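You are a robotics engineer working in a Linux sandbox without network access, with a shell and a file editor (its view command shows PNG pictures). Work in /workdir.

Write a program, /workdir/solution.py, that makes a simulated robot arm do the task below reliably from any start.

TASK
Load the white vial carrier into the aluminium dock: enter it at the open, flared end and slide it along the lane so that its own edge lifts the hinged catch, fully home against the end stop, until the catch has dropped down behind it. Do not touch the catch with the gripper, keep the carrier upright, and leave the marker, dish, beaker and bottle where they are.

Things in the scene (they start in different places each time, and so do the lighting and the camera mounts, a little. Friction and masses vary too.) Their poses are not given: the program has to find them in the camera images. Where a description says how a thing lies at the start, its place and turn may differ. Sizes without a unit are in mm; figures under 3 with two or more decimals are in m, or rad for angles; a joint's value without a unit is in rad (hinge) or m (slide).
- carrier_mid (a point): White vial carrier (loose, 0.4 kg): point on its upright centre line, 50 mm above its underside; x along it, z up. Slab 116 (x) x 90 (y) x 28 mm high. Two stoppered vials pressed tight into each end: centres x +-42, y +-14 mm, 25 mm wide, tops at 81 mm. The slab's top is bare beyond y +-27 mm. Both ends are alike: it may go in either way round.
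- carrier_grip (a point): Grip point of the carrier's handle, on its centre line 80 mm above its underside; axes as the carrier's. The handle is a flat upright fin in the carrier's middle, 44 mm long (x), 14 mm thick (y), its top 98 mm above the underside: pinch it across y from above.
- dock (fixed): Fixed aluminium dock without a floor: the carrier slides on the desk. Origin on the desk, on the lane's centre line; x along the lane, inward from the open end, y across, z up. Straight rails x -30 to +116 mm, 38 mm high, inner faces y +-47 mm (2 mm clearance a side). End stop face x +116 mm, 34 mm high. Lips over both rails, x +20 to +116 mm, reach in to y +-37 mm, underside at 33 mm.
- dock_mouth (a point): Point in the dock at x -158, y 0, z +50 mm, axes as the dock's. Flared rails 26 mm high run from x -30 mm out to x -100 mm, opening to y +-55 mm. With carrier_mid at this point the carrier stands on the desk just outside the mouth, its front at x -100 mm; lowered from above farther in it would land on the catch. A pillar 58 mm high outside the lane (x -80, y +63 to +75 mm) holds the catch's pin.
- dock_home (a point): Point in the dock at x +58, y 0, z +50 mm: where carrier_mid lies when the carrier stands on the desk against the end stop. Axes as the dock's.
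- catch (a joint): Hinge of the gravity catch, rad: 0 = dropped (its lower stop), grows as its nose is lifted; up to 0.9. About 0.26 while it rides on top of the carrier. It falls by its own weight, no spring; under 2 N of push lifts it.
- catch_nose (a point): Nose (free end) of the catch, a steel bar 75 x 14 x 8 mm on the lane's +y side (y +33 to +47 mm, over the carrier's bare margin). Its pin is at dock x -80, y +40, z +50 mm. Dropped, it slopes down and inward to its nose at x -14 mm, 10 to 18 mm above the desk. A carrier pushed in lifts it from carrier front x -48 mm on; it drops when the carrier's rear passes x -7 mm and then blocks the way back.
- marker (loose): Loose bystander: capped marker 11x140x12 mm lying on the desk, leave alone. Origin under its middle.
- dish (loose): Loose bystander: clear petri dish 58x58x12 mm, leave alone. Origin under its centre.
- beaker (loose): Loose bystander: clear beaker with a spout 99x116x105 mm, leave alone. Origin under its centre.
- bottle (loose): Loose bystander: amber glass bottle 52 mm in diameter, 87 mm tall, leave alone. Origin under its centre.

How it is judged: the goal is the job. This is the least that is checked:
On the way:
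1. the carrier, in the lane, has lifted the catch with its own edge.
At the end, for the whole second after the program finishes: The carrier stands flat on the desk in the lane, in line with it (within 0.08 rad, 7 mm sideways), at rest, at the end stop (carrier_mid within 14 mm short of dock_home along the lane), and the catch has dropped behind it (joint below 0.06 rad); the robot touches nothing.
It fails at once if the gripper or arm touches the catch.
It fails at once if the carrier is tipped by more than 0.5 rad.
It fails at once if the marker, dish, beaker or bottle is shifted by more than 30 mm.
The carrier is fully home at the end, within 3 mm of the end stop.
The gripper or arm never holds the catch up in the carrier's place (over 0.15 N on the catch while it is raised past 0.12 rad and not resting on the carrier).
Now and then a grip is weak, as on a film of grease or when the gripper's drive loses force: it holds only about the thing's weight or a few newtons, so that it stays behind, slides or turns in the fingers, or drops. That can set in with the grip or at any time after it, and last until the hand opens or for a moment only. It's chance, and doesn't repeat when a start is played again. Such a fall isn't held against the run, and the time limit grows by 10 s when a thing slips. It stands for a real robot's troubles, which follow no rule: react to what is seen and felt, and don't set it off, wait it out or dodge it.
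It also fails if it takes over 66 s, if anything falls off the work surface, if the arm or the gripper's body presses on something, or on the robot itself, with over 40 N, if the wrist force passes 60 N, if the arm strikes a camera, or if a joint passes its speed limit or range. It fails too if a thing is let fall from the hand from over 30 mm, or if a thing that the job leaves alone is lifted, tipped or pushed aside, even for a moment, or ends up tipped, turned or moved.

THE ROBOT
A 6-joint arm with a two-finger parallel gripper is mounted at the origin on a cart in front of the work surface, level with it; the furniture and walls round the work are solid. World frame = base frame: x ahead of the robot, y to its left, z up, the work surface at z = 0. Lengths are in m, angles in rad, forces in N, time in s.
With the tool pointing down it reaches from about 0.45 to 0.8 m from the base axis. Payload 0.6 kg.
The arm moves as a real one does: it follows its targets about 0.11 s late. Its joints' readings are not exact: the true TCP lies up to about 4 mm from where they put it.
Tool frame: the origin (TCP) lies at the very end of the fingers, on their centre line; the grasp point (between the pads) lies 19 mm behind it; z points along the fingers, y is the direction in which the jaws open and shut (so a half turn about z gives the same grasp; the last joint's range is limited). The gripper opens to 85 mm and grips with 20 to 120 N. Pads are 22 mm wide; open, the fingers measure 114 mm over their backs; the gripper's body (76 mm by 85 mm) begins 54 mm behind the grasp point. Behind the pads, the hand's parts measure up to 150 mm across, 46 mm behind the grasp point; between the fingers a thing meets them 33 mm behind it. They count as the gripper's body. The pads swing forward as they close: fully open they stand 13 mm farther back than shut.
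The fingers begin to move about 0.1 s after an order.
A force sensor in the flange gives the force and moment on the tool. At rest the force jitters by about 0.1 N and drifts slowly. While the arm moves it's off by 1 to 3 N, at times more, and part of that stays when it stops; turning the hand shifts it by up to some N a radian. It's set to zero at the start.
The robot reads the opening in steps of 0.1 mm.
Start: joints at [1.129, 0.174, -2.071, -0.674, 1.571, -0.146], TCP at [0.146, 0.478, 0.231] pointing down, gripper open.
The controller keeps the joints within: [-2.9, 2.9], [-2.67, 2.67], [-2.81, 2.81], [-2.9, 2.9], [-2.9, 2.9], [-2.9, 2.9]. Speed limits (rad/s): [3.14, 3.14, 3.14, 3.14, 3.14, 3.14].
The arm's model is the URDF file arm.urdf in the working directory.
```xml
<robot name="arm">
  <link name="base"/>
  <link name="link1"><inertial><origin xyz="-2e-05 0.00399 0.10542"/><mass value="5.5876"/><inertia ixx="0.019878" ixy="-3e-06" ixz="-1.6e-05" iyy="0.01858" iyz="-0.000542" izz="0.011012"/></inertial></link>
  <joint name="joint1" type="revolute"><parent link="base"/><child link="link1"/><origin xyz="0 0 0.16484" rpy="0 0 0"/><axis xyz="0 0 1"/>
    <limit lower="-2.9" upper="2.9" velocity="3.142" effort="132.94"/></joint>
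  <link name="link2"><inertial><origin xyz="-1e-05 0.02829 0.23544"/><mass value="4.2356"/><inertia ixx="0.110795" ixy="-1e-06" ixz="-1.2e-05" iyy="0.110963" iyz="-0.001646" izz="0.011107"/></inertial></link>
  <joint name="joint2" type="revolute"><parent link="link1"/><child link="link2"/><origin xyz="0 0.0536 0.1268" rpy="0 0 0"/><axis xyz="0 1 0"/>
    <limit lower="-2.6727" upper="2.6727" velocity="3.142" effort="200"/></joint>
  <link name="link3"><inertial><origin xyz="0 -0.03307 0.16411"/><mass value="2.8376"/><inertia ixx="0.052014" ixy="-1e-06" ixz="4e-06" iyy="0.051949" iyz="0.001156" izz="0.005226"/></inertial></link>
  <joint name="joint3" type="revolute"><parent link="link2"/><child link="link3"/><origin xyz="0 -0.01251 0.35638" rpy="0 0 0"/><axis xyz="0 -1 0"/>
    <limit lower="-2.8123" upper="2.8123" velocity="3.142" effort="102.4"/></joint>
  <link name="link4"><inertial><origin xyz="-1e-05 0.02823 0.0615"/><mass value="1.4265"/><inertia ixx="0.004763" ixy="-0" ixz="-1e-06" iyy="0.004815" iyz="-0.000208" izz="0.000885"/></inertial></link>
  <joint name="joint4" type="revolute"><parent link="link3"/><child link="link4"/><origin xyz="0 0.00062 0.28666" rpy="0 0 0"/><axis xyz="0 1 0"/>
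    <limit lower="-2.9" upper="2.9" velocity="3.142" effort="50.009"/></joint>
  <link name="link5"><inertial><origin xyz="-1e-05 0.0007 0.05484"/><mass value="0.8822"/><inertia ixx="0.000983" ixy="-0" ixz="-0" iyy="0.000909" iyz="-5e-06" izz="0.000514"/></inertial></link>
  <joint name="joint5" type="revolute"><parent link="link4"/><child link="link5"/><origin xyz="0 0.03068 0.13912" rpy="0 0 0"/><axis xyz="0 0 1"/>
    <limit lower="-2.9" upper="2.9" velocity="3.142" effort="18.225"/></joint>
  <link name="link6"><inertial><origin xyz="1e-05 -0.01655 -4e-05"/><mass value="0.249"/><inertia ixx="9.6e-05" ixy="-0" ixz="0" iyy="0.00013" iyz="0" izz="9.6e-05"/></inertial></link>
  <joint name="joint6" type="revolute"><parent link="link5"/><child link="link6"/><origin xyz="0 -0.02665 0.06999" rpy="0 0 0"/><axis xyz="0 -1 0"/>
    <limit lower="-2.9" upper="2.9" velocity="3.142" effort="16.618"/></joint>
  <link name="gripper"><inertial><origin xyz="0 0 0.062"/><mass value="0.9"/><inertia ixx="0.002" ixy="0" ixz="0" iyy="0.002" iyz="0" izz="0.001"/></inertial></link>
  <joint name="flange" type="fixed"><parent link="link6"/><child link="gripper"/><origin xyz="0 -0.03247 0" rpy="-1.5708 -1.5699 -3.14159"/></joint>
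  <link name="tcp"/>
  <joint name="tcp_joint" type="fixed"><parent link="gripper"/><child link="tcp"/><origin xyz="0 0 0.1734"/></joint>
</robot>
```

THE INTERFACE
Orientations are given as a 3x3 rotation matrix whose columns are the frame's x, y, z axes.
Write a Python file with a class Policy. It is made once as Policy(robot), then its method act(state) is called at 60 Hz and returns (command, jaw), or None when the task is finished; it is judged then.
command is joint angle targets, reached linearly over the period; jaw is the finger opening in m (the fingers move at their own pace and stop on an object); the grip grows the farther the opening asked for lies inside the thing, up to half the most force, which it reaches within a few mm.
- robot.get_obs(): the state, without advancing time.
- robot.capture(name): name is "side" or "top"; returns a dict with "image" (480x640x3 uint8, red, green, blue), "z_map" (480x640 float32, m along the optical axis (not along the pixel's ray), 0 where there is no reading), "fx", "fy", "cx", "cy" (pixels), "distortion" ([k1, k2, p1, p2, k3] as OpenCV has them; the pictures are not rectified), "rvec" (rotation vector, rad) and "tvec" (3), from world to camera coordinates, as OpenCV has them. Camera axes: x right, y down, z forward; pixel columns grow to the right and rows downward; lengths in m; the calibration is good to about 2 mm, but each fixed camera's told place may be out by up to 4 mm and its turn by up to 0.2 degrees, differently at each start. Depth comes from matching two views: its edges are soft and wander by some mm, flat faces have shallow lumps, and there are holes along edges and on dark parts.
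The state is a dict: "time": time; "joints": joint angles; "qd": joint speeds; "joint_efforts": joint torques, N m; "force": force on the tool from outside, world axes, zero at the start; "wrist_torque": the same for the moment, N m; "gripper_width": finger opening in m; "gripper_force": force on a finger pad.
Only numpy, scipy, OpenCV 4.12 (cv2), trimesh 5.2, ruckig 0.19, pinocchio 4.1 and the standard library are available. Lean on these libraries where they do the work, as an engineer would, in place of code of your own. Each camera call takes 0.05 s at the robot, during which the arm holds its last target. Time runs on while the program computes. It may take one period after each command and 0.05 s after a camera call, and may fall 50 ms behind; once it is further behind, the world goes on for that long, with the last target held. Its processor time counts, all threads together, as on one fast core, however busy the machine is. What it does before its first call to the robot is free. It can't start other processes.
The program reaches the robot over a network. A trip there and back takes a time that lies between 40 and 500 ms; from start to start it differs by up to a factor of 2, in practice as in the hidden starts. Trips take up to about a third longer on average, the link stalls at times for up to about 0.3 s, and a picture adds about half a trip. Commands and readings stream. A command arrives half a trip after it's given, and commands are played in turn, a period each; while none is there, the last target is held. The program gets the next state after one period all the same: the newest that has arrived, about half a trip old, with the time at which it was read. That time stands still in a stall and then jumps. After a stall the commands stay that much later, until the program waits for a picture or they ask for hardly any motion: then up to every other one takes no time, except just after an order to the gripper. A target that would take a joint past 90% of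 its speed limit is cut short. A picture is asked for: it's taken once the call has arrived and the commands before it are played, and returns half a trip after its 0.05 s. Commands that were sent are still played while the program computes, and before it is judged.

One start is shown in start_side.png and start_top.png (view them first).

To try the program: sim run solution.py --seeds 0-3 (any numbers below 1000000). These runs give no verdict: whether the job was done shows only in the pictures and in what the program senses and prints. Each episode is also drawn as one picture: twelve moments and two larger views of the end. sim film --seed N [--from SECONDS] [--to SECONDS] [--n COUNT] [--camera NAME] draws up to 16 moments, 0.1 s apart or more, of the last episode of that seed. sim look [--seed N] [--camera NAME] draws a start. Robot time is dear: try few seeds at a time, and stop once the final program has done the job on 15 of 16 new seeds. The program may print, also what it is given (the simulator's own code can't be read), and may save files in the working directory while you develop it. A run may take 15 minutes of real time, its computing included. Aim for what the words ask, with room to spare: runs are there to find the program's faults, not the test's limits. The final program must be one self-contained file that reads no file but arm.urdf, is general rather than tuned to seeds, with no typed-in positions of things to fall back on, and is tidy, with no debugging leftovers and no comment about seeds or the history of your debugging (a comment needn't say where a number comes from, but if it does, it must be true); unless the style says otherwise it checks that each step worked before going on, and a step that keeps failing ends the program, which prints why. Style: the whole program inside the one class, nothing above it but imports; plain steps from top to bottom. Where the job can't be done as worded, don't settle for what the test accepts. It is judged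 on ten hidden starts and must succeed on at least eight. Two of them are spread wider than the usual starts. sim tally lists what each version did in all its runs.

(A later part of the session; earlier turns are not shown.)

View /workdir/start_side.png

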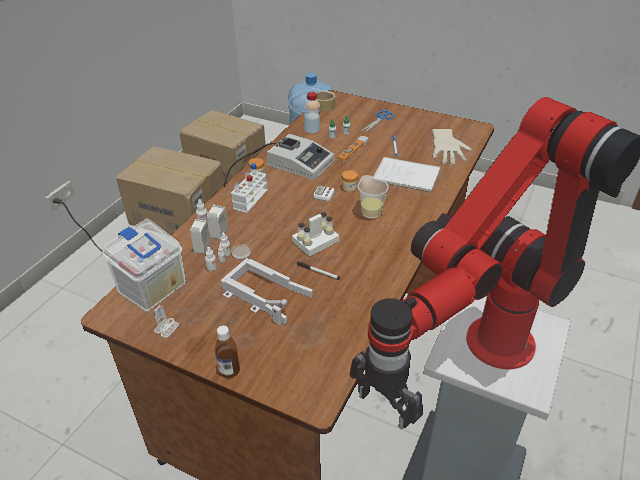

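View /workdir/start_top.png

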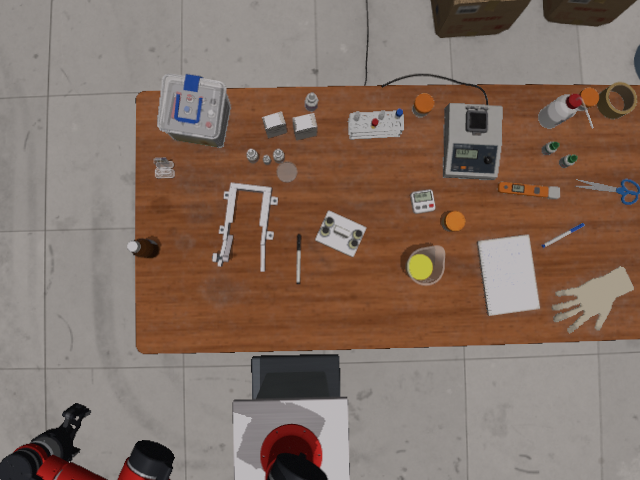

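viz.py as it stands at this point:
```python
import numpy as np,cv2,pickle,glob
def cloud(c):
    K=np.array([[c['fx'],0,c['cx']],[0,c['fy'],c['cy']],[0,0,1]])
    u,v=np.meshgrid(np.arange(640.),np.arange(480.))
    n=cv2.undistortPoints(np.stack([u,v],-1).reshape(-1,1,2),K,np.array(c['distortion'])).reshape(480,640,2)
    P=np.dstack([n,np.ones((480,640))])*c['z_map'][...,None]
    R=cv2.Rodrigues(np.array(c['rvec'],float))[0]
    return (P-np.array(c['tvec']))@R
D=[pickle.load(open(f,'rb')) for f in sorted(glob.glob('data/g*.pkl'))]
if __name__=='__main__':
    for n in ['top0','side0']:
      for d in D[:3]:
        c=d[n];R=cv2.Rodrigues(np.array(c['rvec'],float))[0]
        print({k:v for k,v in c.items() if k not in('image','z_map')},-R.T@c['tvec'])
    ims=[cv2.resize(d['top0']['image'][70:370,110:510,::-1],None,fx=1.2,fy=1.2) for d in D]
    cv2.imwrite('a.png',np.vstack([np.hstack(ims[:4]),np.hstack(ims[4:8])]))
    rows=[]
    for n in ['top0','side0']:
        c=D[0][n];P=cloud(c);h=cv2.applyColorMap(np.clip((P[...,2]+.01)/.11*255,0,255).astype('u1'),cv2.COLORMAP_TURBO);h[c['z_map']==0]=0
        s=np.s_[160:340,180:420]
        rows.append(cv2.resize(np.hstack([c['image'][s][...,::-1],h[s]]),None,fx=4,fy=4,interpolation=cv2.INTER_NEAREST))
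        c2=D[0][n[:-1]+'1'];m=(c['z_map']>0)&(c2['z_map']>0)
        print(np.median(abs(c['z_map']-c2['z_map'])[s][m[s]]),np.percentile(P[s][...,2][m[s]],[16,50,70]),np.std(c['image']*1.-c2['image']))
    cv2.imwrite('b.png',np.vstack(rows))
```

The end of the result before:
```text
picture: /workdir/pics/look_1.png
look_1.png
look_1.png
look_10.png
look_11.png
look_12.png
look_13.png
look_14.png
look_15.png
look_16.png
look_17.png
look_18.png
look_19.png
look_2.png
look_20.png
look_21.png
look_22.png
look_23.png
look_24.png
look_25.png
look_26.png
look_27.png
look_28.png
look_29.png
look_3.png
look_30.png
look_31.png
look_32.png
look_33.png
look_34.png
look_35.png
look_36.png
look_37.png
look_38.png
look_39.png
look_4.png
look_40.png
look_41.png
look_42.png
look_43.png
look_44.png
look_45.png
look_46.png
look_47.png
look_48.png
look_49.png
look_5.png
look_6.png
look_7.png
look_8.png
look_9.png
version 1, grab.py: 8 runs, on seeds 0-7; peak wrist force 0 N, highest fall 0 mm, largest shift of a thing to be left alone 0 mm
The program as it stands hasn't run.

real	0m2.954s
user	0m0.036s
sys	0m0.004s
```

```bash
cd /workdir; cat > mont.py <<'E'
import cv2,numpy as np
ims=[]
for s in range(48):
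    im=cv2.imread(f'pics/look_{s+2}.png')
    if s==0: print(im.shape)
    im=cv2.resize(im,(640,480))[140:370,130:490].copy();im=cv2.resize(im,(480,307))
    cv2.putText(im,str(s),(5,295),0,1,(0,255,0),2);ims.append(im)
for k in range(3):
    cv2.imwrite(f'm{k}.png',np.vstack([np.hstack(ims[k*16+r*4:k*16+r*4+4]) for r in range(4)]))
E
python mont.py
```

View /workdir/m0.png

View /workdir/m1.png

View /workdir/m2.png

```text
(480, 640, 3)
```

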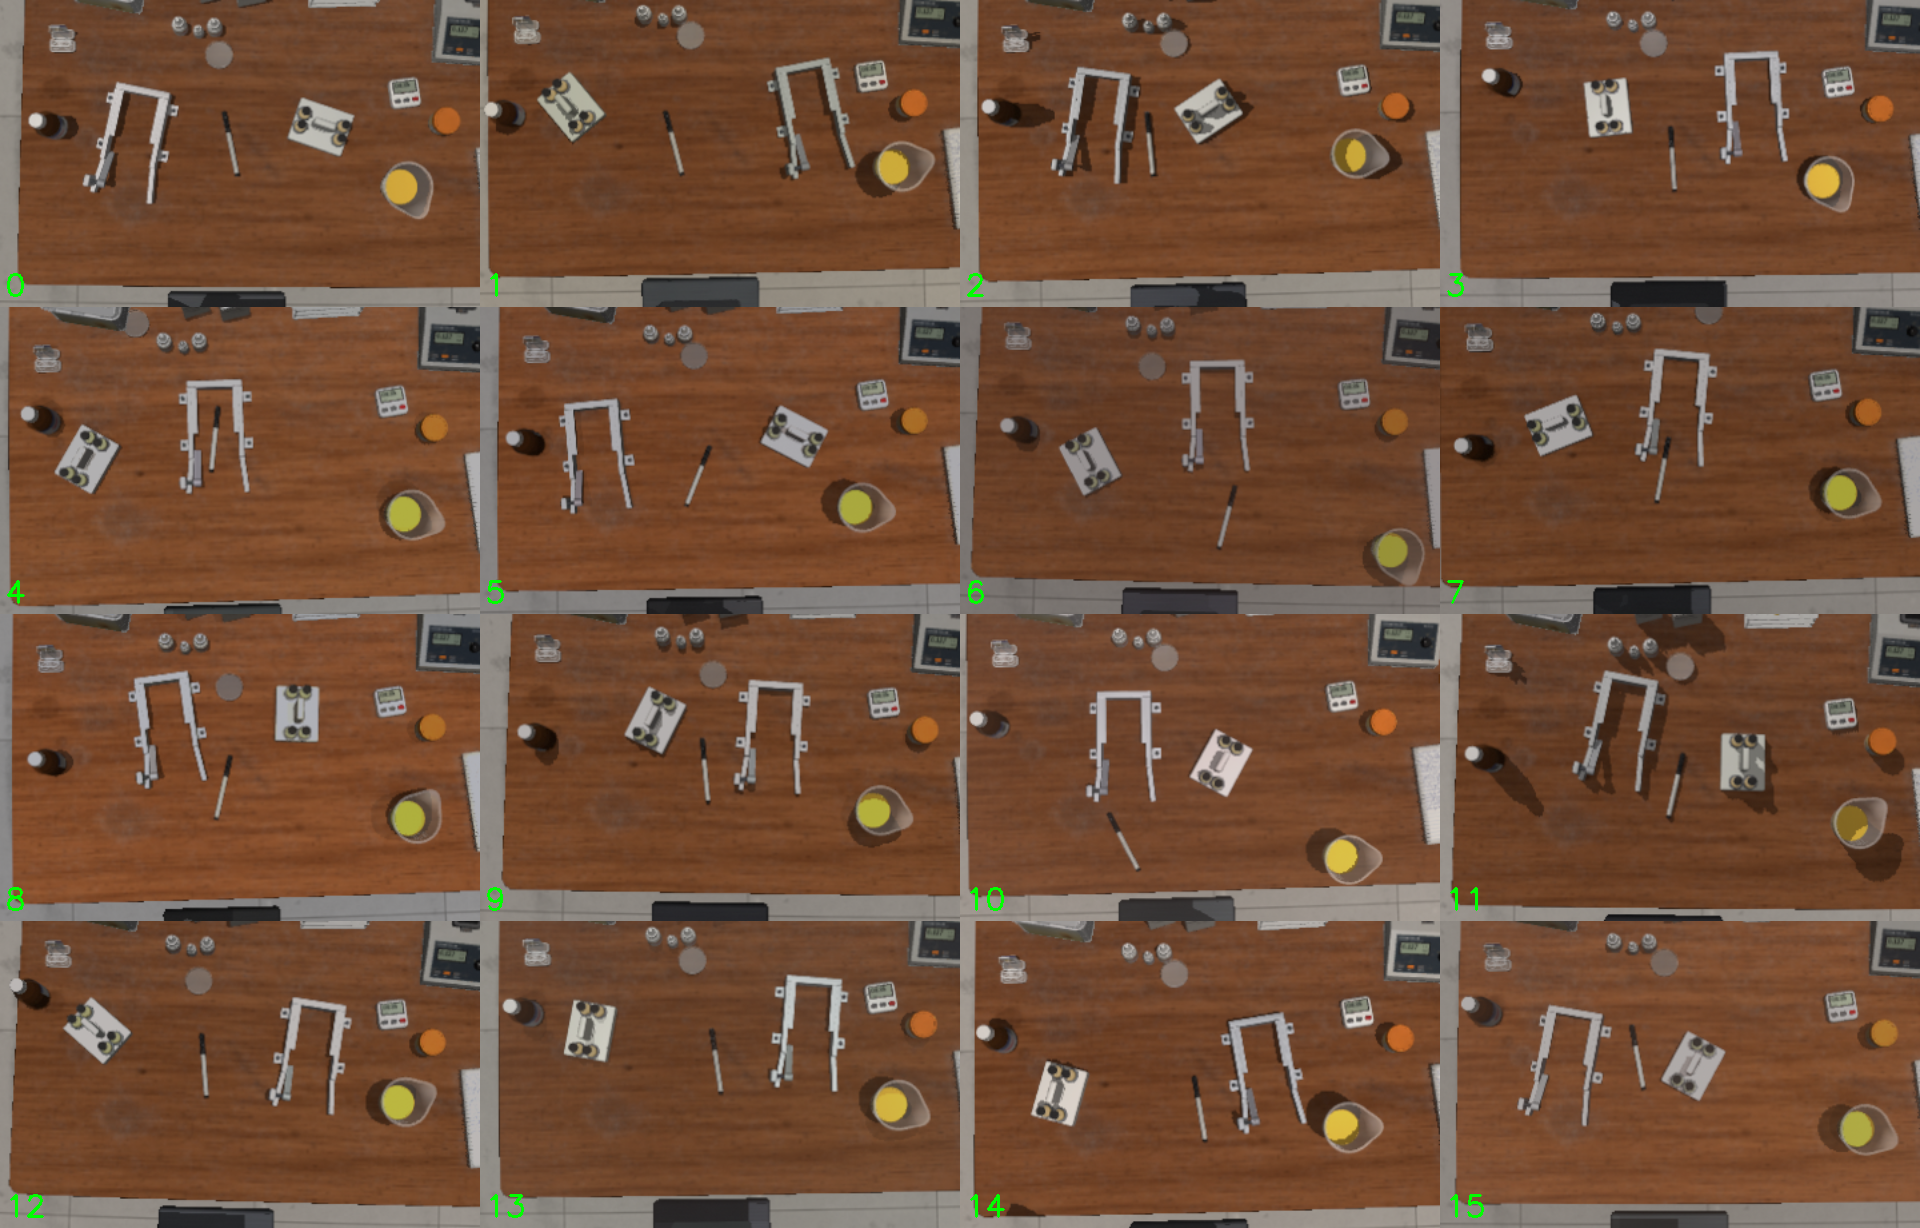

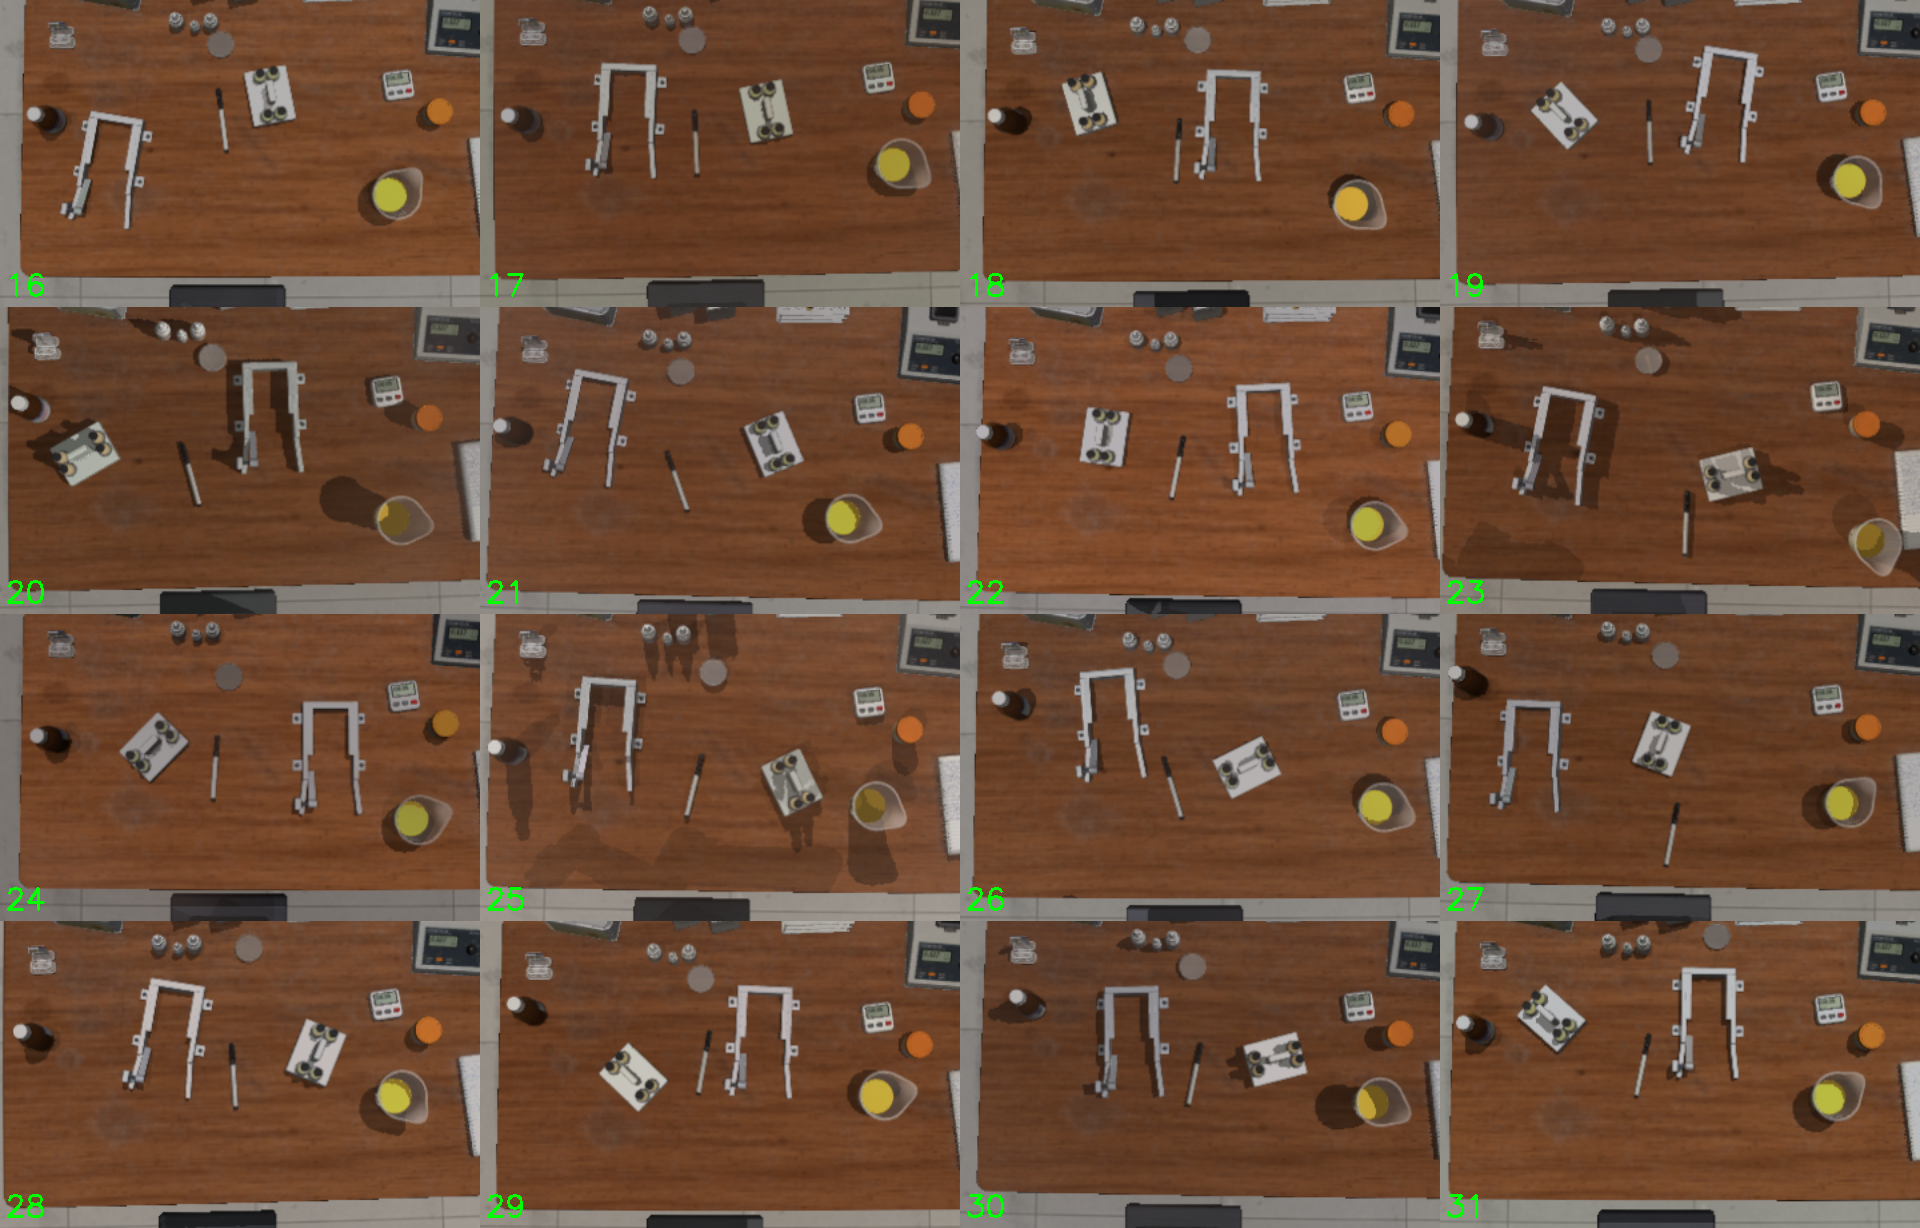

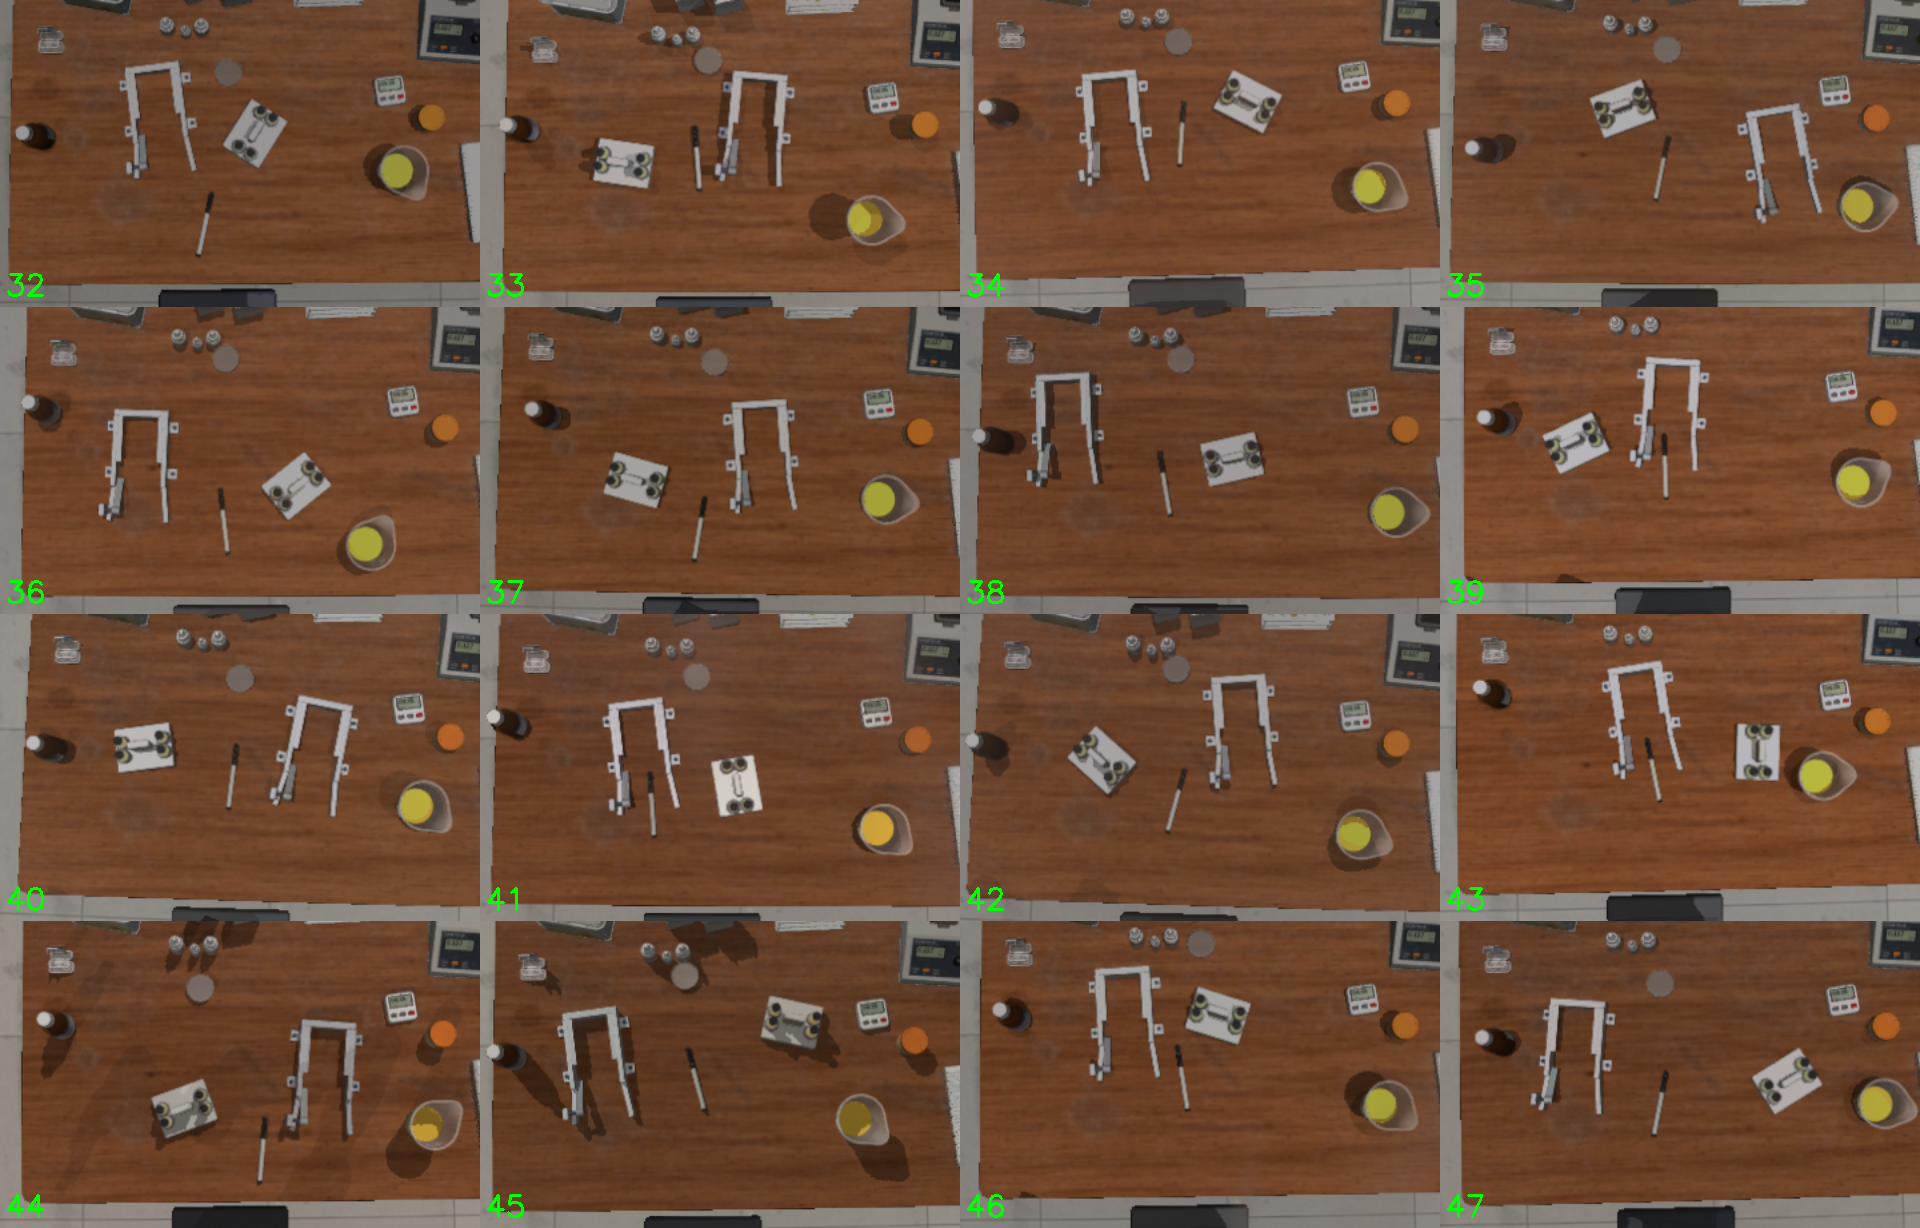

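```bash
cd /workdir; cat > p1.py <<'E'
from viz import *
import time
from scipy.optimize import least_squares
def prep(c):
    im=c['image'].astype('f4');P=cloud(c)
    ch=(im[...,0]-im[...,2])/(im[...,0]+3)
    desk=(c['z_map']>0)&(abs(P[...,2])<.008)&(np.hypot(P[...,0],P[...,1])>.4)&(np.hypot(P[...,0],P[...,1])<.8)
    k=np.median(ch[desk]);c['P']=P;c['raw']=1-ch/k;c['m']=np.clip((1-ch/k-.2)/.55,0,1);c['K']=np.array([[c['fx'],0,c['cx']],[0,c['fy'],c['cy']],[0,0,1]]);return k
rows=[]
for i in [0,3,7]:
  r=[]
  for n in ['top0','side0']:
    c=D[i][n];print(prep(c));r.append(cv2.applyColorMap(np.clip(c['raw'][160:350,140:460]*200+25,0,255).astype('u1'),cv2.COLORMAP_TURBO))
  rows.append(np.hstack(r))
cv2.imwrite('a.png',cv2.resize(np.vstack(rows),None,fx=2.6,fy=2.6,interpolation=cv2.INTER_NEAREST))
cv2.imwrite('b.png',np.hstack([cv2.resize(D[2]['side0']['image'][250:360,200:330,::-1],None,fx=8,fy=8,interpolation=cv2.INTER_CUBIC),cv2.resize(D[1]['top0']['image'][165:275,325:405,::-1],None,fx=8,fy=8,interpolation=cv2.INTER_CUBIC)]))
import pinocchio as pin
m=pin.buildModelFromUrdf('arm.urdf');d=m.createData()
for q in [D[0]['st']['joints'],np.array([1.129, 0.174, -2.071, -0.674, 1.571, -0.146])]:
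    pin.framesForwardKinematics(m,d,q);print(d.oMf[m.getFrameId('tcp')],pin.computeGeneralizedGravity(m,d,q))
E
python p1.py
```

View /workdir/a.png

View /workdir/b.png

```text
0.63247865
0.5
0.6229508
0.48734176
0.6262626
0.47619048
  R =
   0.292368    0.956267 -0.00865687
   0.956097   -0.292481  -0.0182572
 -0.0199907 -0.00293898   -0.999796
  p = 0.143915 0.473261 0.223402
 [-1.90425453e-16 -2.15829968e+01  1.59055262e+01 -4.87154176e+00
 -5.99423907e-05 -1.88074975e-07]
  R =
    0.292359     0.956309 -0.000270226
    0.956309    -0.292359 -9.73346e-05
-0.000172085 -0.000229963           -1
  p = 0.146034 0.478173 0.231121
 [ 0.00000000e+00 -2.15642358e+01  1.60607525e+01 -4.89591760e+00
  1.60916348e-04  1.84818068e-08]
```

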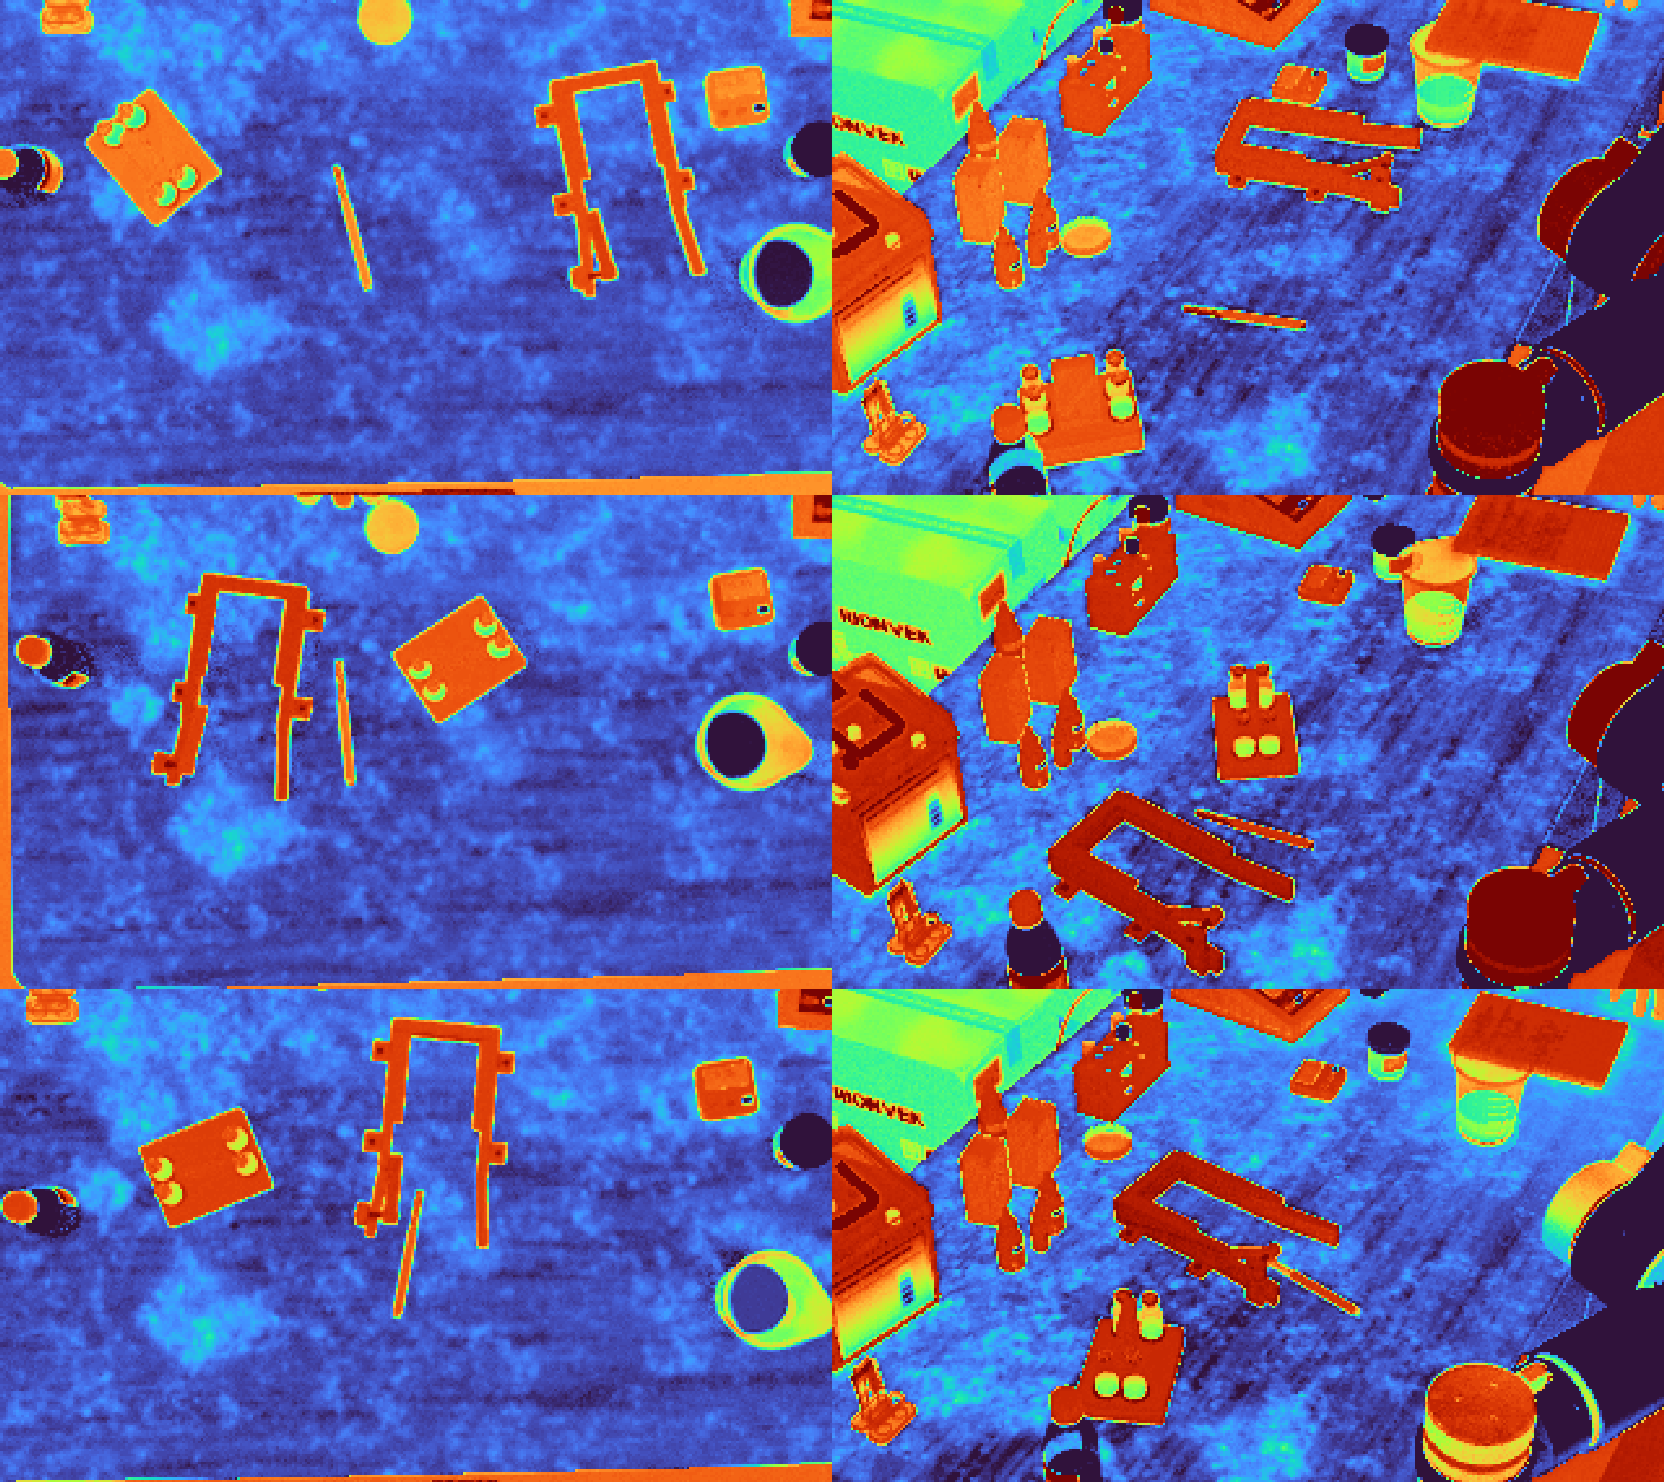

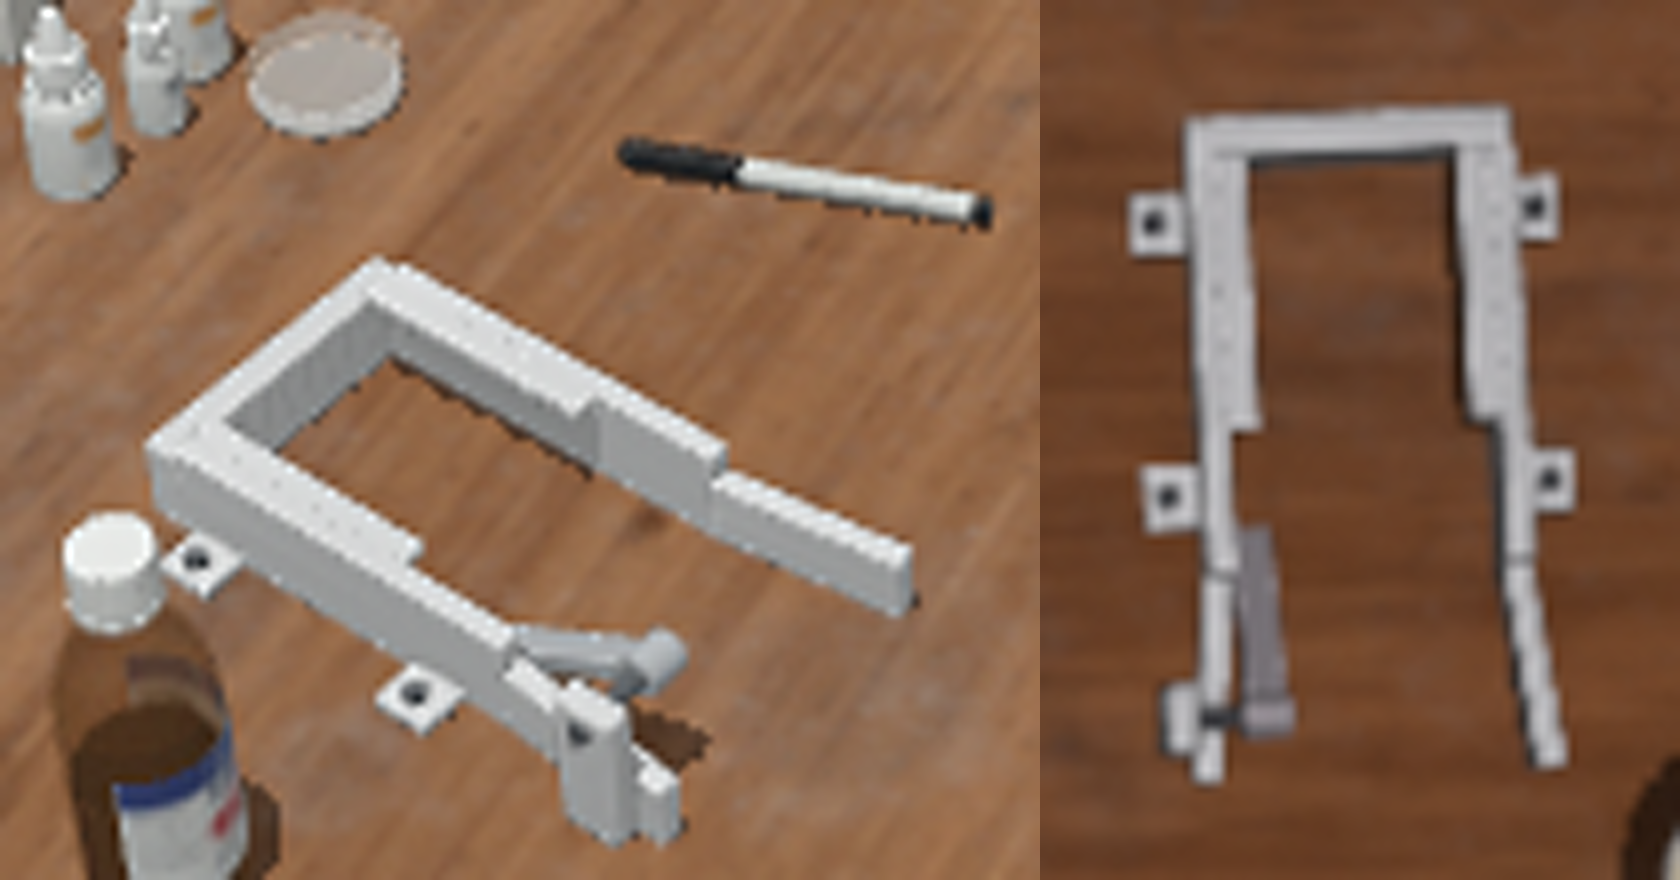

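```bash
cd /workdir; cat > sag.py <<'E'
import numpy as np, pickle, time
class Policy:
    def __init__(s, robot): s.g=s.run(); s.L=[]
    def run(s):
        q=np.array([1.129, 0.174, -2.071, -0.674, 1.571, -0.146])
        for g in [q,[0.4,0.7,-1.35,-0.48,1.571,.5],[0,0.2,-2.3,-0.93,1.571,-1],[-.3,0.5,-1.8,-0.73,1.571,0]]:
            g=np.array(g)
            for i in range(150):
                t=min(i/80,1);yield q+(g-q)*t**3*(10-15*t+6*t*t)
                if i in(95,110,149): print(i,np.round((g-s.st['joints'])*1e3,2),np.round(s.st['joint_efforts'],2),np.round(s.st['force'],1))
            q=g
    def act(s, st):
        s.st=st;q=next(s.g,None)
        return None if q is None else (q,.05)
E
sim run sag.py --seeds 0-1
```

```text
seed 0: ran (11.35 s)
  peaks (forces smoothed over 0.04 s; joint_speed as a share of its limit): {'wrist_N': 2.12, 'joint_speed': 0.66}
  printed:
    95 [-0.01  0.03  0.    0.   -0.04 -0.04] [  1.35 -24.45  17.44  -5.53   0.21   0.17] [ 0.1 -0.2 -0.5]
    110 [ 0.03  0.05  0.01 -0.03 -0.03 -0.04] [  1.35 -24.44  17.44  -5.53   0.21   0.18] [ 0.2 -0.2 -0.5]
    149 [-0.   -0.03  0.   -0.03 -0.02 -0.05] [  1.34 -24.44  17.44  -5.52   0.21   0.18] [ 0.4 -0.1 -0.5]
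    95 [-1.35 -1.36  0.17  1.02 -0.34  0.48] [  0.32 -40.41  18.1   -4.04   0.05   0.17] [ 3.7 -4.   0.3]
    110 [-1.16 -0.46  0.23  0.08 -0.16 -0.01] [-3.000e-02 -4.055e+01  1.881e+01 -4.400e+00 -4.000e-02  1.900e-01] [ 4.2 -4.8 -0.7]
    149 [-0.05  0.   -0.02 -0.01 -0.18 -0.03] [ -1.32 -41.06  18.97  -4.4   -0.24   0.16] [ 3.7 -4.6 -0.5]
    95 [ 0.14  3.77 -2.86 -1.18  0.44 -1.64] [ -0.93 -16.74  12.54  -5.62   0.05  -0.14] [ 1.  -0.6 -0.4]
    110 [ 0.11  1.25 -0.91 -0.34  0.39 -0.06] [ -0.14 -17.2   12.17  -5.62   0.2   -0.19] [ 1.1 -0.1 -0. ]
    149 [ 0.1   0.03 -0.05 -0.01  0.01 -0.02] [  0.28 -16.98  12.08  -5.51   0.21  -0.19] [ 1.3 -0.3 -0. ]
    95 [-0.25 -1.8   1.94  1.01 -0.19  2.11] [ -0.72 -30.3   16.61  -4.31   0.07   0.13] [ 3.2 -5.8 -0.3]
    110 [-0.39 -1.53  0.73  0.17 -0.22  0.07] [ -0.87 -33.91  16.98  -4.29  -0.04   0.19] [ 3.7 -5.8 -0.3]
    149 [-0.03 -0.02  0.   -0.02 -0.05  0.02] [ -1.34 -33.74  16.93  -4.27  -0.21   0.19] [ 3.8 -6.  -0.2]
seed 1: ran (11.34 s)
  peaks (forces smoothed over 0.04 s; joint_speed as a share of its limit): {'wrist_N': 2.92, 'joint_speed': 0.63}
  printed:
    95 [-0.02  0.    0.03 -0.02 -0.04 -0.01] [  1.34 -24.44  17.44  -5.52   0.21   0.18] [-0.1 -0.1 -0.6]
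    110 [ 0.01  0.01  0.   -0.01 -0.05 -0.03] [  1.35 -24.44  17.44  -5.52   0.22   0.17] [-0.1 -0.1 -0.5]
    149 [ 0.02  0.03 -0.   -0.02 -0.08 -0.03] [  1.34 -24.44  17.43  -5.53   0.2    0.18] [-0.2  0.  -0.3]
    95 [-1.39 -1.31  0.12  1.06 -0.46  0.42] [  0.31 -40.52  18.11  -4.    -0.08   0.17] [-4.   1.   0.1]
    110 [-1.23 -0.54  0.21  0.06 -0.33 -0.01] [-1.000e-02 -4.053e+01  1.880e+01 -4.400e+00 -2.000e-01  1.800e-01] [-4.5  0.4 -0.2]
    149 [-0.06 -0.    0.03  0.01 -0.   -0.02] [ -1.33 -41.07  18.98  -4.41  -0.21   0.16] [-4.5  0.3 -0.5]
    95 [ 0.1   3.84 -2.63 -1.04  0.7  -1.27] [ -0.74 -16.49  12.56  -5.62   0.24  -0.15] [-0.4  0.  -0.4]
    110 [ 0.07  1.11 -0.84 -0.33  0.22 -0.06] [ -0.11 -17.15  12.16  -5.64   0.23  -0.19] [-0.5 -0.1 -0.4]
    149 [ 0.06  0.   -0.02 -0.03  0.   -0.01] [  0.34 -16.99  12.08  -5.53   0.21  -0.18] [-0.4 -0.5  0.2]
    95 [-0.51 -1.85  1.09  0.9  -0.13  0.85] [ -0.52 -32.41  16.44  -4.14   0.16   0.17] [-4.5  1.  -0.3]
    110 [-0.34 -0.94  0.35  0.21 -0.09  0.05] [ -0.88 -33.57  16.78  -4.26   0.1    0.19] [-4.7  1.1 -0.4]
    149 [-0.03 -0.02  0.01 -0.01 -0.08  0.03] [-1.330e+00 -3.374e+01  1.693e+01 -4.280e+00  1.000e-02  1.800e-01] [-4.9  1.  -0.3]
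seed 0 drawn, picture: /workdir/pics/film_10_0.png
seed 1 drawn, picture: /workdir/pics/film_10_1.png
2 run
```

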